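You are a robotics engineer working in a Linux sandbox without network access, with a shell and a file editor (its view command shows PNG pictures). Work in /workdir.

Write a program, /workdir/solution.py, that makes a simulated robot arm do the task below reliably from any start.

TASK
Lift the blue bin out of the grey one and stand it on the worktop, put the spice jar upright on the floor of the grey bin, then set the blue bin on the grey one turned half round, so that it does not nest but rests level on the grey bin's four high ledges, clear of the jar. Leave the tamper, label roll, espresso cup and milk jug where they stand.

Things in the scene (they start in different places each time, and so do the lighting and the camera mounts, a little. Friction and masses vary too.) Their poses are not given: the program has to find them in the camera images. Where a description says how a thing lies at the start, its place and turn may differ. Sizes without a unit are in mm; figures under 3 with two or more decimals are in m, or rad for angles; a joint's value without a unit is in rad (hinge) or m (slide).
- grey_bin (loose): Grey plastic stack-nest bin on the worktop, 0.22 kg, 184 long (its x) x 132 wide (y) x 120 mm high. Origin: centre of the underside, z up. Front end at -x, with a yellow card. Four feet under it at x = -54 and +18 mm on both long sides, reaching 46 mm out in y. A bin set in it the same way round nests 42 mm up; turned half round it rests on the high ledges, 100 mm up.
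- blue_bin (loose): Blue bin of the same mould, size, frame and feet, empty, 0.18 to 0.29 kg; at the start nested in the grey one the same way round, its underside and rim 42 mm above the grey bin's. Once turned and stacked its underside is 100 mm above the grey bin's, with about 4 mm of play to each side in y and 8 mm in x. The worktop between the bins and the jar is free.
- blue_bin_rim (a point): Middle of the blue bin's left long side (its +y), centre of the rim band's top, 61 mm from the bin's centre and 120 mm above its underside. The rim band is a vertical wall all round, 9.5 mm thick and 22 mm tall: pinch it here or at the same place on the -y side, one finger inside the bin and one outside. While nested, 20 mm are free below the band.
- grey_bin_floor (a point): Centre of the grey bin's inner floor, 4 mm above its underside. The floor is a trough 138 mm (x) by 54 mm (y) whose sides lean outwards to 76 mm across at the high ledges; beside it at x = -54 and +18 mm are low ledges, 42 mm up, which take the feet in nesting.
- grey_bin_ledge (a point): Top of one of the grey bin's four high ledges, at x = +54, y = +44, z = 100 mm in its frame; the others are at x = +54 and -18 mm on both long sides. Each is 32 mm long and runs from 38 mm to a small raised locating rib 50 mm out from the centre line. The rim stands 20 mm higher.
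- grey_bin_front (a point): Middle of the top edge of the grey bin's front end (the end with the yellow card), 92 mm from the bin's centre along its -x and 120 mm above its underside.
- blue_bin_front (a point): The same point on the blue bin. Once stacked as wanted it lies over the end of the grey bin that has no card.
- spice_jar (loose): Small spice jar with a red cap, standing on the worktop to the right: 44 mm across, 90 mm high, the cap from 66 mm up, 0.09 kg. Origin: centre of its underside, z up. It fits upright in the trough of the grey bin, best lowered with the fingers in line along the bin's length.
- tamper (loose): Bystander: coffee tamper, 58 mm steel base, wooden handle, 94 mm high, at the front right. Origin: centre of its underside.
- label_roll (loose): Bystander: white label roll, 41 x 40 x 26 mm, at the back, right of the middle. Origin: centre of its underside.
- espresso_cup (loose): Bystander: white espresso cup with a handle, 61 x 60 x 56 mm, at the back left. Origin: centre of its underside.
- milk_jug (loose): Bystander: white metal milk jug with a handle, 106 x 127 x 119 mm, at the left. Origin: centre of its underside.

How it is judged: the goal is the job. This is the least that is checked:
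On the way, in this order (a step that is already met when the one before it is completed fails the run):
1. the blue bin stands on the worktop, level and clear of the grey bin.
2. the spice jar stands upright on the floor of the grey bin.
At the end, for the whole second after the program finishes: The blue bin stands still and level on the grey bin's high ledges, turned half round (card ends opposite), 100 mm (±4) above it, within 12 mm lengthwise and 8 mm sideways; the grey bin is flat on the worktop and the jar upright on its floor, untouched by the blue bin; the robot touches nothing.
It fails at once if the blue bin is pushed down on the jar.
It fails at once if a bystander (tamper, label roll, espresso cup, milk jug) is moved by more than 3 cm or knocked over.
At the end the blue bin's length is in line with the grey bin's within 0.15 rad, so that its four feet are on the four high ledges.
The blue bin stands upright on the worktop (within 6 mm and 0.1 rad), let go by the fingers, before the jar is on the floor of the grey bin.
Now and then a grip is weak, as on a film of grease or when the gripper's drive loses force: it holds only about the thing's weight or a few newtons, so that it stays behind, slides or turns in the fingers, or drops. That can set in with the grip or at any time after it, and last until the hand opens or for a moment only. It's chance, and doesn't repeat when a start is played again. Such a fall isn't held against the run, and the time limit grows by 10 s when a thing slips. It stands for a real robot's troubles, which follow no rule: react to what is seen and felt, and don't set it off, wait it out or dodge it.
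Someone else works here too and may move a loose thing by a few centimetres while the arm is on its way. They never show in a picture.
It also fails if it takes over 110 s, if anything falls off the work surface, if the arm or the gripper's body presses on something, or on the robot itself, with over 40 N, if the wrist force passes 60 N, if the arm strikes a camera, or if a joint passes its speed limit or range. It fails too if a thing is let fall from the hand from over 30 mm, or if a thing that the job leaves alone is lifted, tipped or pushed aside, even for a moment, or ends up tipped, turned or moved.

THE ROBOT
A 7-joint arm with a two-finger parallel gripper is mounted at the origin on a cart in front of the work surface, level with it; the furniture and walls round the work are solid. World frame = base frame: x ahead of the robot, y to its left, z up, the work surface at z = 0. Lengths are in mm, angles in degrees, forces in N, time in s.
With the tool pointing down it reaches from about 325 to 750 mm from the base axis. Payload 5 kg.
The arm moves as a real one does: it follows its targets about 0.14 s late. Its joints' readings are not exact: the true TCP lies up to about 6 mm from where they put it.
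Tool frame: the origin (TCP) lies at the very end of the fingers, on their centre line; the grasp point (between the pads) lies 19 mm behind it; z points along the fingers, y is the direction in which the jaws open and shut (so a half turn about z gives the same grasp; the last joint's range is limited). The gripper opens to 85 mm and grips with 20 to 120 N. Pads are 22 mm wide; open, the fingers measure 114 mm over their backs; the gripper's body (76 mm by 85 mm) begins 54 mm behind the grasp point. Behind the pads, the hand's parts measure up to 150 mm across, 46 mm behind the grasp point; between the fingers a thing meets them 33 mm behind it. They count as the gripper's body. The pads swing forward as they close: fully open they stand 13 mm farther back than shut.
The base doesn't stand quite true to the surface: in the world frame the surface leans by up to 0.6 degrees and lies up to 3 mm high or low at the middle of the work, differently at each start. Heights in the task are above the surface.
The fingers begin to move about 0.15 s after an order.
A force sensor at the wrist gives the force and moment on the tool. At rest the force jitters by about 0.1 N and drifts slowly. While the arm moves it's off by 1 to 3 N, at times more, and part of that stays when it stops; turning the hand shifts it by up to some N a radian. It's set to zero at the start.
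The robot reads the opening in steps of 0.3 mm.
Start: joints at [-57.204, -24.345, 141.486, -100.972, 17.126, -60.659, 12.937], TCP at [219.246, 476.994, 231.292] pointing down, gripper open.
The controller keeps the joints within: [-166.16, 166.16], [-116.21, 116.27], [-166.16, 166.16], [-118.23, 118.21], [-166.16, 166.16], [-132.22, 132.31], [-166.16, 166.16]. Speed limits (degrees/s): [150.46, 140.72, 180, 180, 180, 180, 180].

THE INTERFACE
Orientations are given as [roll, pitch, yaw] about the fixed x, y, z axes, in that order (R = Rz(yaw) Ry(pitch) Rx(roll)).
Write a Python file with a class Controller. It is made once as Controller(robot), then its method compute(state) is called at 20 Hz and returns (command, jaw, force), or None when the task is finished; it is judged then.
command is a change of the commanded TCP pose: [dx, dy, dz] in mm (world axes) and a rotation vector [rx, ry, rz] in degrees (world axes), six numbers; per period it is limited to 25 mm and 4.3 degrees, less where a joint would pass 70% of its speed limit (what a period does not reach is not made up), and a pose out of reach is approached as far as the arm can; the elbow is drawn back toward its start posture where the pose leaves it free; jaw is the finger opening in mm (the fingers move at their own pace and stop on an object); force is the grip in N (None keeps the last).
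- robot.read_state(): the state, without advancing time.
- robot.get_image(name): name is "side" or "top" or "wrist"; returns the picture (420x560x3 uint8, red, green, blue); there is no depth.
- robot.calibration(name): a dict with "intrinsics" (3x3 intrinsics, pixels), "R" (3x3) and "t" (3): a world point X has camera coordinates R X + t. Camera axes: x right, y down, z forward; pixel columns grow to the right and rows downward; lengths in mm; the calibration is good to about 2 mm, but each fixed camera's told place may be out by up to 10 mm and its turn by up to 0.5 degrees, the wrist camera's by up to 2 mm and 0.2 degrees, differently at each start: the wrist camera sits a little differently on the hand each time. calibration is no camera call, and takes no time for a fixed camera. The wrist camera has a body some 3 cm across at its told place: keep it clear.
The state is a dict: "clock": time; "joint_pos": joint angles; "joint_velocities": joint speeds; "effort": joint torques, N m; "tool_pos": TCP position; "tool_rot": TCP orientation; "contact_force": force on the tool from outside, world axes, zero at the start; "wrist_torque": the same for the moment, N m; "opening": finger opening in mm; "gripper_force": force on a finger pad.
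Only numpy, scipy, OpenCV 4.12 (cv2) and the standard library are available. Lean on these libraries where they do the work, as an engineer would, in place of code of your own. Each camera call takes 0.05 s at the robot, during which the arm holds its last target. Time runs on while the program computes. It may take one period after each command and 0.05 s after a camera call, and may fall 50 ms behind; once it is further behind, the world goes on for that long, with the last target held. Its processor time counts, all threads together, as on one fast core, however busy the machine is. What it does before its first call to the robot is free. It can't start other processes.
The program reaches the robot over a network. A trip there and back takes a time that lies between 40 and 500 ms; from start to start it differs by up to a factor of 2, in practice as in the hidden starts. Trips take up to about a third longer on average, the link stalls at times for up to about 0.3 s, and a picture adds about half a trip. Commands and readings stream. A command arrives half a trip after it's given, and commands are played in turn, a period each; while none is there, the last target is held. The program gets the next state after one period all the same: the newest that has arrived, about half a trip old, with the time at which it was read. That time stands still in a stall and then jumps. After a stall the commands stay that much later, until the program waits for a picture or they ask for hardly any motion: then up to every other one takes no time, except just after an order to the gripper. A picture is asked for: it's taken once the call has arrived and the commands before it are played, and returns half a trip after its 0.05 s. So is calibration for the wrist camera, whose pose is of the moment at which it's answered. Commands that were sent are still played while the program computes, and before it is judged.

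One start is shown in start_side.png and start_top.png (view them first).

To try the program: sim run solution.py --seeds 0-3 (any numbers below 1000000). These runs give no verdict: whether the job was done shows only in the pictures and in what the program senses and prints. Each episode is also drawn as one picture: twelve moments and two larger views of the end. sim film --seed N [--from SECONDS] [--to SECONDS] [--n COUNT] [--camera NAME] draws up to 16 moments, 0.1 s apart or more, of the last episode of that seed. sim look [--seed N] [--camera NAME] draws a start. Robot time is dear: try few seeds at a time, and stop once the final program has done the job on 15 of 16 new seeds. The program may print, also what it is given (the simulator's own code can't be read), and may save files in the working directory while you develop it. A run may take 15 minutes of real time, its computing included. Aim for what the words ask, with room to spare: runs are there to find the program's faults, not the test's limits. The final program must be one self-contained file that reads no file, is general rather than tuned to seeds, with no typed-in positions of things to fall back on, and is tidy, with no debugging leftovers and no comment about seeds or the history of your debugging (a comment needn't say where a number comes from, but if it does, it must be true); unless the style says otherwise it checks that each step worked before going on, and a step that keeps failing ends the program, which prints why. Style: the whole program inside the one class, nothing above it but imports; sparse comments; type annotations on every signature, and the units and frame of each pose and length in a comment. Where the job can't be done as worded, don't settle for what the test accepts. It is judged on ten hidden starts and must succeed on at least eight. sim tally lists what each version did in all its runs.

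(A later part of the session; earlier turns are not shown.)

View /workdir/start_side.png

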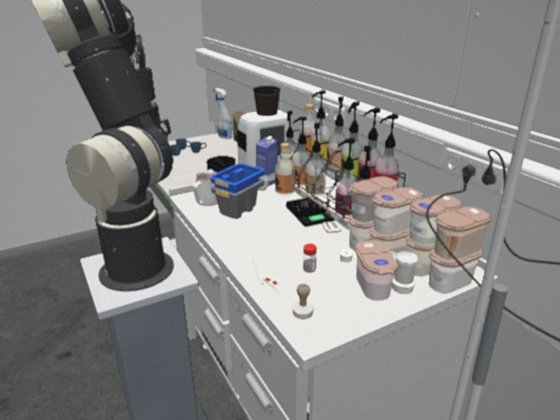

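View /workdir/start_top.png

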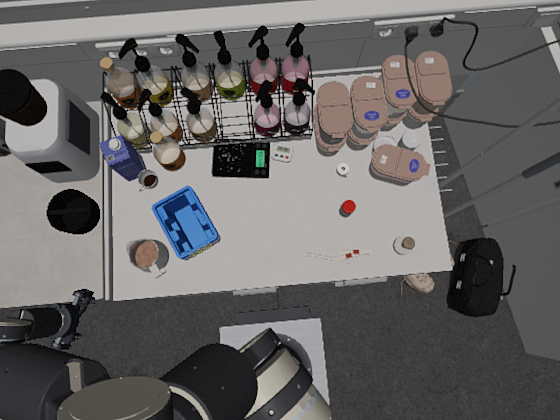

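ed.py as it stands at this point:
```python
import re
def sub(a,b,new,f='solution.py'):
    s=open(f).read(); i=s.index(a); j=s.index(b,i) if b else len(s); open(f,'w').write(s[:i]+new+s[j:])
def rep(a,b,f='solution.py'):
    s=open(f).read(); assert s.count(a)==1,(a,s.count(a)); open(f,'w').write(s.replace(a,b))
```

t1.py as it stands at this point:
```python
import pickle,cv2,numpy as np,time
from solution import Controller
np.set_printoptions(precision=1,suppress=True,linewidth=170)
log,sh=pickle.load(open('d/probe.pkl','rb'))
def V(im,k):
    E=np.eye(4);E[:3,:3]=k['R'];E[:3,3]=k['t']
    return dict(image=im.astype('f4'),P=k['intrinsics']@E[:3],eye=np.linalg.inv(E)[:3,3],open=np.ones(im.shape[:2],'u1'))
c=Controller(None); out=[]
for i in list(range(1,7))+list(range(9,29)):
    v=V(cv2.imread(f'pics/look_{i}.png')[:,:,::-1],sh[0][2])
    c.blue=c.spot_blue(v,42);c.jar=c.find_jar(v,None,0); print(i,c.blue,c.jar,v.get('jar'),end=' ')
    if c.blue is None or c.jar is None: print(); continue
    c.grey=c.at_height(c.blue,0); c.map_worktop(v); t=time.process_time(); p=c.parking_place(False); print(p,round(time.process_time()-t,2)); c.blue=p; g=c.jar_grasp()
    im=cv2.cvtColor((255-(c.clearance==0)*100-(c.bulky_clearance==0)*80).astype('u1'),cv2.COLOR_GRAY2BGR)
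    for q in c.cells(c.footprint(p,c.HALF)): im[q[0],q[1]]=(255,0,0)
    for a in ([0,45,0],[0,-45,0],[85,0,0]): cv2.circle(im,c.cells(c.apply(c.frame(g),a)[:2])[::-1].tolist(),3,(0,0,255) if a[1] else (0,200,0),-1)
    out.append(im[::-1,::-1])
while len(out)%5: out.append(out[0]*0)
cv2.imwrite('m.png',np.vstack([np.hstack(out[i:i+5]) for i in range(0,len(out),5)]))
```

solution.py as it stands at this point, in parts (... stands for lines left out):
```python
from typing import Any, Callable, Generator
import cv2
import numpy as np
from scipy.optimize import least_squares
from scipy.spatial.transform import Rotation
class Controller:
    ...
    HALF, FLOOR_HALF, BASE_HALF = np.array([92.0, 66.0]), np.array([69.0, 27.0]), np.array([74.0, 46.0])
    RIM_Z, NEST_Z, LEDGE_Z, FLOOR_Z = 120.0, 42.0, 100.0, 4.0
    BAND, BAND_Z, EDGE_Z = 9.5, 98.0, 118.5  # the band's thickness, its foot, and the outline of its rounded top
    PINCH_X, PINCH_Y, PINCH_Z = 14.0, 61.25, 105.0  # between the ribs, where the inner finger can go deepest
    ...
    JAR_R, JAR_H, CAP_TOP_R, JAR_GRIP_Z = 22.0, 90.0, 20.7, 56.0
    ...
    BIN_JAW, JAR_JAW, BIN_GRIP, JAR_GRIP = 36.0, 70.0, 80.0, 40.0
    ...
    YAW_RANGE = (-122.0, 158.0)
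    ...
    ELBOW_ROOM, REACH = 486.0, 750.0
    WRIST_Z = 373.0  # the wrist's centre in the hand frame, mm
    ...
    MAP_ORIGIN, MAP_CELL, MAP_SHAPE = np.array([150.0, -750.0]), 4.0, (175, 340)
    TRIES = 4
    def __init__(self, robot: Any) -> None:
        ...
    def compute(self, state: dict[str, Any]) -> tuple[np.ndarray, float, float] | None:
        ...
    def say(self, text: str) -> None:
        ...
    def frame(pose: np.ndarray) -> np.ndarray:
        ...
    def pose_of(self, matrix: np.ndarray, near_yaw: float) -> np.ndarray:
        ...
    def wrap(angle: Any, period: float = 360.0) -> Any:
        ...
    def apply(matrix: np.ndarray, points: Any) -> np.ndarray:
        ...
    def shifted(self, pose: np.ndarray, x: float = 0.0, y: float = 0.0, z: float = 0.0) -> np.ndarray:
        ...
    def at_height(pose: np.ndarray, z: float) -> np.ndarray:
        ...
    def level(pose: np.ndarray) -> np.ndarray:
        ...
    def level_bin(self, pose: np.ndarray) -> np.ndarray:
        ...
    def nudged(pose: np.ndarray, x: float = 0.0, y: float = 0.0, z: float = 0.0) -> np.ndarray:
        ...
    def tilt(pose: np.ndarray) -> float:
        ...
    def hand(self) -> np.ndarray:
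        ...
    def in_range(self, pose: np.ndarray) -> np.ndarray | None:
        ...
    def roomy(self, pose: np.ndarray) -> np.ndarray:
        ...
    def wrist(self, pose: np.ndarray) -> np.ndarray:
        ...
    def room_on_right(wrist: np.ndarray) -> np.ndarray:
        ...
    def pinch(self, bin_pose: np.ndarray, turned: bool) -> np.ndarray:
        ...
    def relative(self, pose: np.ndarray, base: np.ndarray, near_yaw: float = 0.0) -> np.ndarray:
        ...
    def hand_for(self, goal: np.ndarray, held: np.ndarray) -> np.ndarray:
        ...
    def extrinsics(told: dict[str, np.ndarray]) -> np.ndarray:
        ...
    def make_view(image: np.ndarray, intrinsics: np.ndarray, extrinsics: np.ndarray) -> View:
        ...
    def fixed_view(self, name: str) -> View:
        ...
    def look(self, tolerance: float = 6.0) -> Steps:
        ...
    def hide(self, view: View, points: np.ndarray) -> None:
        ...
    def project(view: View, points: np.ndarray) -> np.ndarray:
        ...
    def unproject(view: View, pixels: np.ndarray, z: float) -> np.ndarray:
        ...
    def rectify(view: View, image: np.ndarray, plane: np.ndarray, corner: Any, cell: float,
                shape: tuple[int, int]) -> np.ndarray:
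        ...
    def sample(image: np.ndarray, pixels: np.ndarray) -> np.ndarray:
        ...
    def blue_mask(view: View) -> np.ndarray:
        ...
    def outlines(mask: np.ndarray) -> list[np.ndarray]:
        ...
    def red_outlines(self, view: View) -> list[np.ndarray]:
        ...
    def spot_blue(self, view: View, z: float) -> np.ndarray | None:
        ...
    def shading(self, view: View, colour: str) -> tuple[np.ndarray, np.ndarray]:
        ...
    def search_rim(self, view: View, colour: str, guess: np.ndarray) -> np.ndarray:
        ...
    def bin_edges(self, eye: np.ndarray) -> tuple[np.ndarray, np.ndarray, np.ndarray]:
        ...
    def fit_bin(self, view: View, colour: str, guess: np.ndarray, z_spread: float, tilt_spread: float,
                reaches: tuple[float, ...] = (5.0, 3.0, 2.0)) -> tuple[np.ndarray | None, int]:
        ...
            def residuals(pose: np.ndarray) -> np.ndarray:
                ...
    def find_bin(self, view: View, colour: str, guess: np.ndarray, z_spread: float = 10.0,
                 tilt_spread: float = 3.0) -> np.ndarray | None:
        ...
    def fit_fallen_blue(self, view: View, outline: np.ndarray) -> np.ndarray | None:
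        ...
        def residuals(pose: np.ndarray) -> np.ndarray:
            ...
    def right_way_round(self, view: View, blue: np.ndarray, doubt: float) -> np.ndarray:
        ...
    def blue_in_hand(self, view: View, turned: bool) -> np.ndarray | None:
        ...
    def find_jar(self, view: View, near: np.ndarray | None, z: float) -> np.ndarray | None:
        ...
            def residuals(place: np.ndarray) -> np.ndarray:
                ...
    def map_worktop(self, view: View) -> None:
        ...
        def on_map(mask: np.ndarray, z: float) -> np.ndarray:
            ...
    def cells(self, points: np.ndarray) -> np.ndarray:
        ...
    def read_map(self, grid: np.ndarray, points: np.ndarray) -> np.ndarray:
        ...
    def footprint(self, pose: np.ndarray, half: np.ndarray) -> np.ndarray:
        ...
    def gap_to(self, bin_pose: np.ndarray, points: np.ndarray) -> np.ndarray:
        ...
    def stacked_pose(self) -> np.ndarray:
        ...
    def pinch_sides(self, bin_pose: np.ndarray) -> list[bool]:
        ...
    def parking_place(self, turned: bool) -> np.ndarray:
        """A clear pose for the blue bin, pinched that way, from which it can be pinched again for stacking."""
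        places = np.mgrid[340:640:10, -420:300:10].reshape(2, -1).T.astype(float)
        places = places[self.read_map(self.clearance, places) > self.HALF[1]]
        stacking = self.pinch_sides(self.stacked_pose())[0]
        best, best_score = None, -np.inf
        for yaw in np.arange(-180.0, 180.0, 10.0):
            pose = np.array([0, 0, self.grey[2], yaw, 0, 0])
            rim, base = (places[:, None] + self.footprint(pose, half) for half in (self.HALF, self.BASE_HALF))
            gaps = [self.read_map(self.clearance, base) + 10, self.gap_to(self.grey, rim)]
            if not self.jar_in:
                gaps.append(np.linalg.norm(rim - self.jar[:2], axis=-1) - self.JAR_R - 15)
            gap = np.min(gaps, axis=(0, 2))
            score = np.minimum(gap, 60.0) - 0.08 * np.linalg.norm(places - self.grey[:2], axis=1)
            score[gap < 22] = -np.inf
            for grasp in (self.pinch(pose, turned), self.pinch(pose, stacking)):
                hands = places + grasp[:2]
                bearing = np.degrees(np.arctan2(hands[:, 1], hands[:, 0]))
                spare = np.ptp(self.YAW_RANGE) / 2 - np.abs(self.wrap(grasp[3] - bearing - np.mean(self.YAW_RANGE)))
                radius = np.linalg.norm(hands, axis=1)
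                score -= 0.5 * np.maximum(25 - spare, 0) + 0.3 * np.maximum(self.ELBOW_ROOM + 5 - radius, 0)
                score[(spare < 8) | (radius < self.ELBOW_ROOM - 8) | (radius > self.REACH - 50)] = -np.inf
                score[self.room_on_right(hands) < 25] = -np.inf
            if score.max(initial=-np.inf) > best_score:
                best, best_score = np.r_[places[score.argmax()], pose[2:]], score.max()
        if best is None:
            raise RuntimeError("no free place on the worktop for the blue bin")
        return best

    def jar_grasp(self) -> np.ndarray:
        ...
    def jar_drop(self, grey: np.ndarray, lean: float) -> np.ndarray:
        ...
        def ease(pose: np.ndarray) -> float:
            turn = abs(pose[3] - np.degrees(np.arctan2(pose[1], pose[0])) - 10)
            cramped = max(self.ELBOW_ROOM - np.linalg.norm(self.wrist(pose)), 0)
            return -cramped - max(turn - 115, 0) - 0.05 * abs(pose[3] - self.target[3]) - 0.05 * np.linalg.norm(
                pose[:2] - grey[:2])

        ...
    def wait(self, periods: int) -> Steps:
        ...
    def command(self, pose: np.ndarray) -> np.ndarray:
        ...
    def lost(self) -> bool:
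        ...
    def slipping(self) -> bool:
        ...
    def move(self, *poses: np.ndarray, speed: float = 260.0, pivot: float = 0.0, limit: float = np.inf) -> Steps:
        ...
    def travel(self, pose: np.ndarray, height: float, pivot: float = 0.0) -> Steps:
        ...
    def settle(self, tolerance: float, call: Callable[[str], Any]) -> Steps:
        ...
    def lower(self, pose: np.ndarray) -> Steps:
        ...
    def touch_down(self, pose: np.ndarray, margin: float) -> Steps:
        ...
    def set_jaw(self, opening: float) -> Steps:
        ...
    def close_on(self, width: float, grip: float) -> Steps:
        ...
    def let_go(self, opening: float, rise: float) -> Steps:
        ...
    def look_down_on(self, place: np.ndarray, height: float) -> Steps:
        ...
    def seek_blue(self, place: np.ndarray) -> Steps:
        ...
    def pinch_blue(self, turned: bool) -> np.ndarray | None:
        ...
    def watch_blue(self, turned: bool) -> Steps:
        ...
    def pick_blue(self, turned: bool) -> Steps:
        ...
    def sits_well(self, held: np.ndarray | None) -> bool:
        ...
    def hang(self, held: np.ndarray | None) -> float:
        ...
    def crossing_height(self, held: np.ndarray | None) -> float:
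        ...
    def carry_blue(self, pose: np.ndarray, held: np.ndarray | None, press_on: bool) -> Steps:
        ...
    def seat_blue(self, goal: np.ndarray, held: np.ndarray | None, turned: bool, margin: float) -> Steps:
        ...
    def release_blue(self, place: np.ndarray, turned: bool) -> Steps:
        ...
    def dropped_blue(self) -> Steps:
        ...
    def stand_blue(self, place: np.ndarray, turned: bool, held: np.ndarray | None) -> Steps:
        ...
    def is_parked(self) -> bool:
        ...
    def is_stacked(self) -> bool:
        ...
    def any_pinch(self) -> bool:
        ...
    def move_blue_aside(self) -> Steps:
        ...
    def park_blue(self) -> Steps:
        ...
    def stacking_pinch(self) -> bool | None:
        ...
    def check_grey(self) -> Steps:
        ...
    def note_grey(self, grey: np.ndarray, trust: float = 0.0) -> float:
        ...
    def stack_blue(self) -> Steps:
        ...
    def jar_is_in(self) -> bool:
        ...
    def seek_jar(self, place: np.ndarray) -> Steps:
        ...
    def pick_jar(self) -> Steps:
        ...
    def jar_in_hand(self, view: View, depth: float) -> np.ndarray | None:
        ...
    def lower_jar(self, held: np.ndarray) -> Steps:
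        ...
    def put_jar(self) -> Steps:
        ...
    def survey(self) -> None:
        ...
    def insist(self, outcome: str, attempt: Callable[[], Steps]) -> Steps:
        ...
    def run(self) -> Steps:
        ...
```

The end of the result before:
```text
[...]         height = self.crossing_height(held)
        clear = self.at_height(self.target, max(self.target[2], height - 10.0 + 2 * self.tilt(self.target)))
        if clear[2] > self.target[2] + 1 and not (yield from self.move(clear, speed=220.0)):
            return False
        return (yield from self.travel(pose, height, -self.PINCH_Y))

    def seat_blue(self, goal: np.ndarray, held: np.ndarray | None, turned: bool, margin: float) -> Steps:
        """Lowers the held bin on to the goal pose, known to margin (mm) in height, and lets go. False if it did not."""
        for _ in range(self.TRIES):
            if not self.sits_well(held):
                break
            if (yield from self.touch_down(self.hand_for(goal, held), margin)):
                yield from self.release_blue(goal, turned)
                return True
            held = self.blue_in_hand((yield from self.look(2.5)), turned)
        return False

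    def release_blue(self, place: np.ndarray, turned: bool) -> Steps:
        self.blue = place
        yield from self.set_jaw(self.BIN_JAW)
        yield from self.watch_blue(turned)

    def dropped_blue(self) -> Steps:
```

```bash
cd /workdir; python3 - <<'E'
from ed import *
rep('''        places = np.mgrid[340:640:10, -420:300:10].reshape(2, -1).T.astype(float)
        places = places[self.read_map(self.clearance, places) > self.HALF[1]]
''','''        places = np.mgrid[0:self.REACH:10, -self.REACH:self.REACH:10].reshape(2, -1).T  # world x, y, mm
        places = places[self.read_map(self.clearance, places) > self.HALF[1]]
''')
rep('''            return -cramped - max(turn - 115, 0) - 0.05 * abs(pose[3] - self.target[3]) - 0.05 * np.linalg.norm(
                pose[:2] - grey[:2])
''','''            detour = abs(pose[3] - self.target[3]) + np.linalg.norm(pose[:2] - grey[:2])
            return -cramped - max(turn - 115, 0) - 0.05 * detour
''')
E
mkdir -p lk; for s in $(seq 26 65); do f=$(sim look --seed $s --camera top | awk '{print $2}'); cp $f lk/$s.png; done
sed -e "s/for i in list(range(1,7))+list(range(9,29))/for i in range(26,66)/; s#pics/look_{i}#lk/{i}#; s/c.blue=p; g=/c.blue=p; c.target=c.in_range(c.pinch(p,False)); g=/; s/; print(p,round(time.process_time()-t,2))//; s/    im=cv2.cvtColor/    print(p[[0,1,3]],g[[3,5]]); im=cv2.cvtColor/; s/print(i,c.blue,c.jar,v.get('jar'),end=' ')/print(i,None if c.blue is None else c.blue[[0,1,3]],None if c.jar is None else c.jar[:2],end=' ')/" t1.py > t6.py; python3 t6.py
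```

View /workdir/m.png

```text
26 [569.6 229.7  23.2] [ 399.  -425.9] [530. -60. -60.] [60. 18.]
27 [526.  192.5 -12.4] [ 528.6 -171.6] [ 550.  -10. -100.] [70.  0.]
28 [507.8 334.7  -9.4] [ 592.7 -220. ] [530. 100.  90.] [-120.    0.]
29 [490.6 273.  -12.5] [ 380.2 -447.3] [520. -70. -60.] [60. 20.]
30 [531.1 117.3   4.4] [ 452.7 -203.7] [ 560. -100.  120.] [60.  0.]
31 [486.4 266.7   4.9] [ 479.3 -249.5] [530. -40. -60.] [-60.   0.]
32 [530.5 192.    6.9] [ 478.1 -353.1] [ 500. -150.  -70.] [-60.  -4.]
33 [524.5 209.1  -6.9] [ 475.3 -258.9] [520. -70. -70.] [70.  0.]
34 [502.2 172.8  -6.4] [ 612.1 -295. ] [540. -70. -80.] [-70.   0.]
35 [549.7 317.    0.2] [ 535.4 -240.1] [530.  90.  90.] [-140.    0.]
36 [537.6 160.8 -24.1] [ 493.7 -300.3] [510. -80. -60.] [0. 0.]
37 [539.  265.5  22. ] [ 347.4 -416.3] [530. -80. -70.] [-130.  -18.]
38 [528.7  95.9  -2.9] [ 335.7 -414.2] [ 490. -220.  -90.] [60. 16.]
39 [517.8 220.1 -11.7] [ 620.8 -269.7] [530. -40. -60.] [-140.    0.]
40 [490.1 119.7 -44.2] [ 389.4 -246.5] [ 540. -140.  110.] [50.  0.]
41 [490.1 137.3  23.6] [ 493.8 -213.9] [540. -60. 130.] [50.  0.]
42 [526.5  90.  -14.6] [ 389.2 -369.1] [ 500. -190.  -80.] [50.  8.]
43 [523.3 130.9  31.3] [ 534.5 -233.7] [570. -60. 120.] [90.  0.]
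44 [503.7 182.8  22.5] [ 540.3 -329.7] [530. -60. -60.] [-50.  -2.]
45 [506.9 103.2  -3.1] [ 386.1 -408.6] [ 540. -130. -100.] [60. 14.]
46 [558.6 161.4  -3. ] [ 429.6 -384.2] [540. -70. -80.] [50. 10.]
47 [524.5 221.9  -2.3] [ 592.1 -247.6] [530. -40. -60.] [-120.    0.]
48 [515.5 119.1  -6.4] [ 462.4 -448.2] [ 530. -120.   60.] [-60. -20.]
49 [524.5 191.3   4.2] [ 493.9 -413.1] [520. -50. -60.] [-40. -20.]
50 [541.4 297.7  27.4] [ 442.3 -368.4] [530. -60. -60.] [40.  8.]
51 [550.7 129.3  -8.1] [ 464.  -312.9] [ 530. -100.   70.] [60.  0.]
52 [493.3 219.4 -17.2] [ 426.6 -339.4] [530. -50. -60.] [40.  2.]
53 [523.2 212.5  21.3] [ 475.3 -310.9] [520. -70. -60.] [0. 0.]
54 [483.2 222.9  -1.1] [ 543.6 -305.5] [530. -50. -60.] [-60.   0.]
55 [462.3 242.2 -10. ] [ 532.1 -276. ] [530. -30. -60.] [-60.   0.]
56 [514.9 161.7  21.1] [ 507.3 -330.9] [540. -70. -70.] [-60.  -2.]
57 [466.8 253.2   3.1] [ 363.4 -419. ] [510. -80. -60.] [60. 16.]
58 [560.6 341.8   6.9] [ 583.6 -152.1] [540. 110. -90.] [140.   0.]
59 [494.6 183.2  -5.2] [ 446.6 -204. ] [520. -50. -50.] [-0.  0.]
60 [509.4 205.3  52.7] [ 488.9 -340.9] [540. -60. -70.] [-70.  -2.]
61 [500.5 229.6  11.8] [ 439.5 -247.5] [540.   0. -90.] [-90.   0.]
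62 [470.8 255.6  -4.1] [ 431.9 -236.6] [520. -50. -60.] [-60.   0.]
63 [508.7 180.8  -5.9] [ 564.5 -172.8] [550. -20. -80.] [90.  0.]
64 [542.6 209.2   3.9] [ 432.7 -358.2] [ 520. -110.  -70.] [-70.  -4.]
65 [469.6 260.  -10.9] [ 482.4 -455.2] [530. -40. -60.] [-70. -20.]
```

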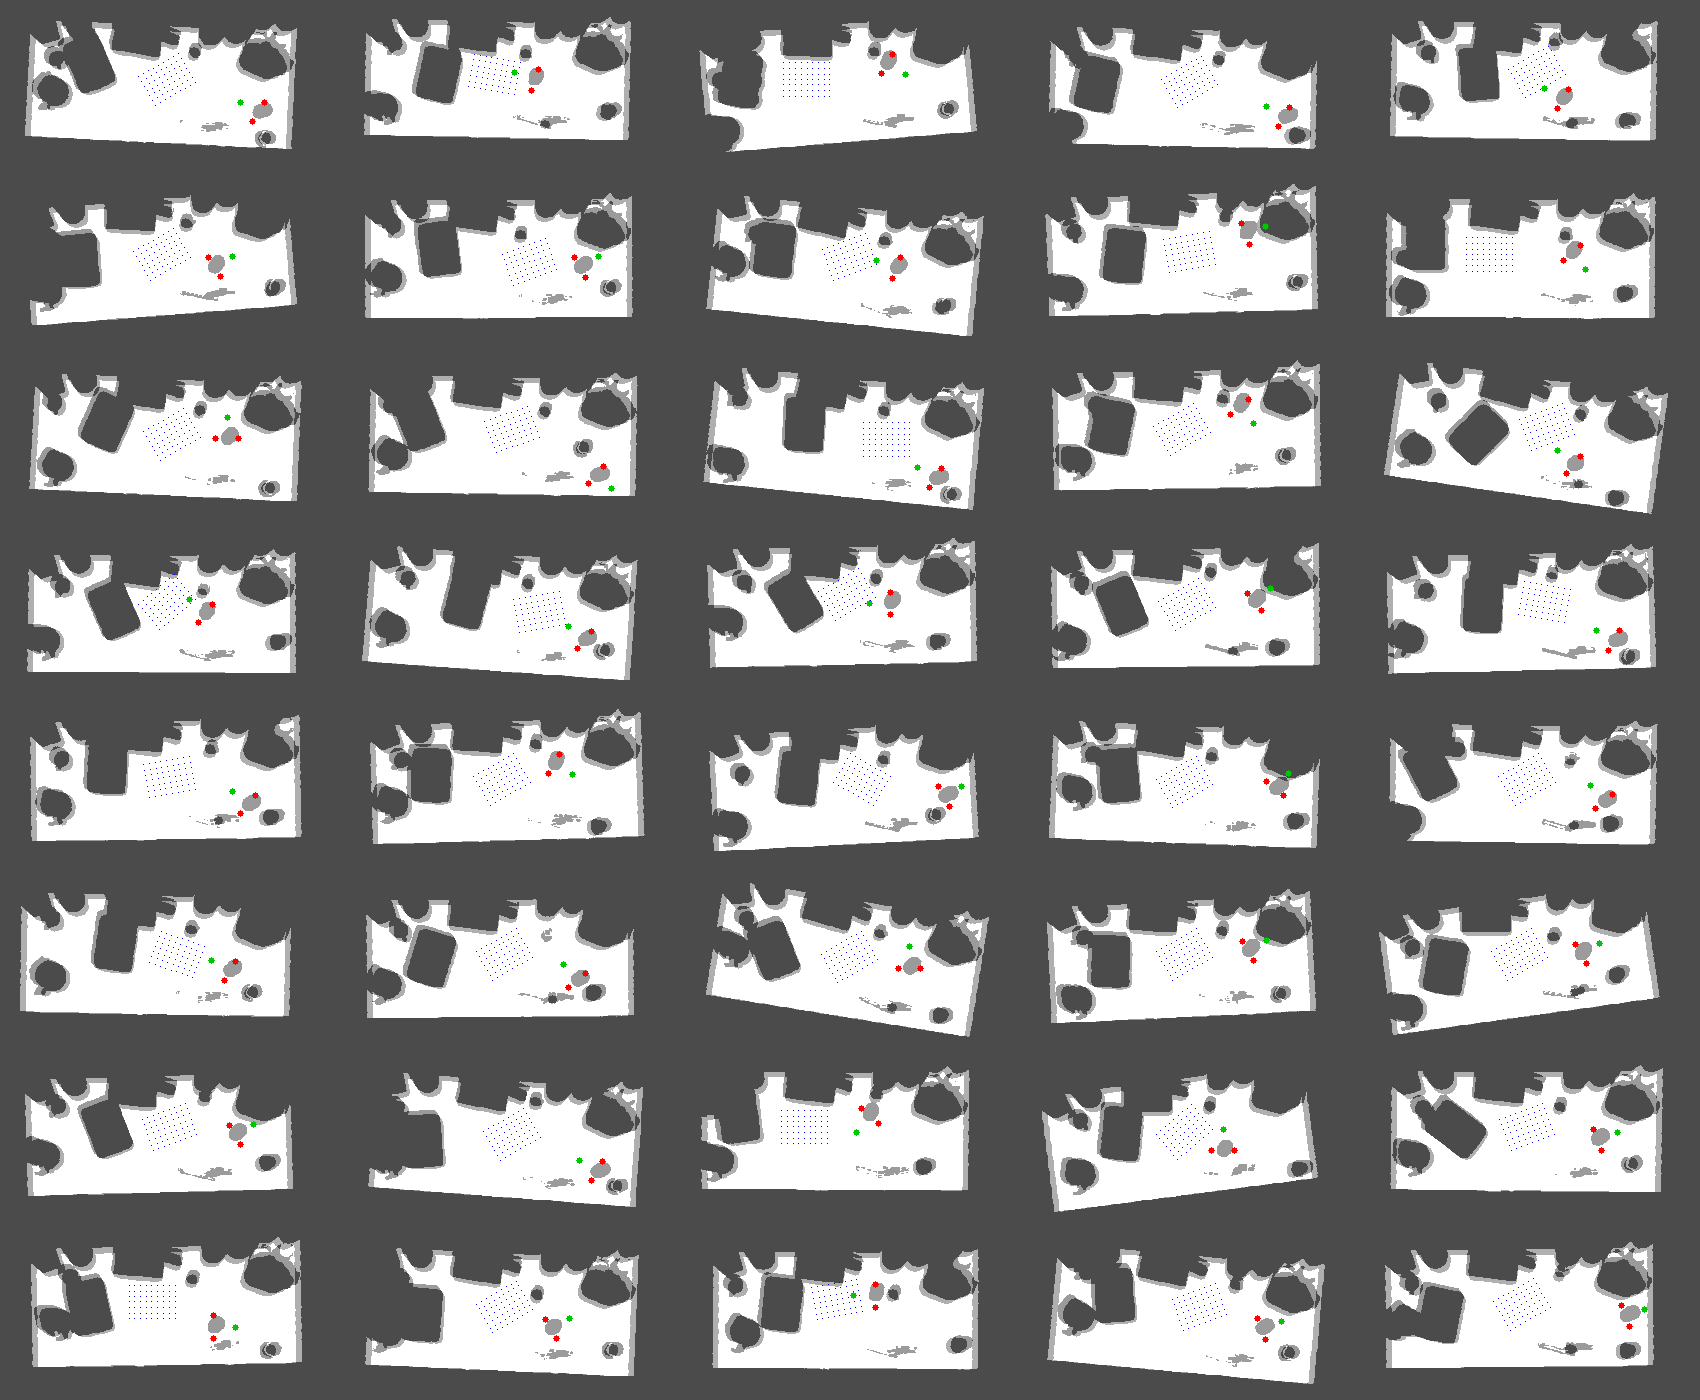

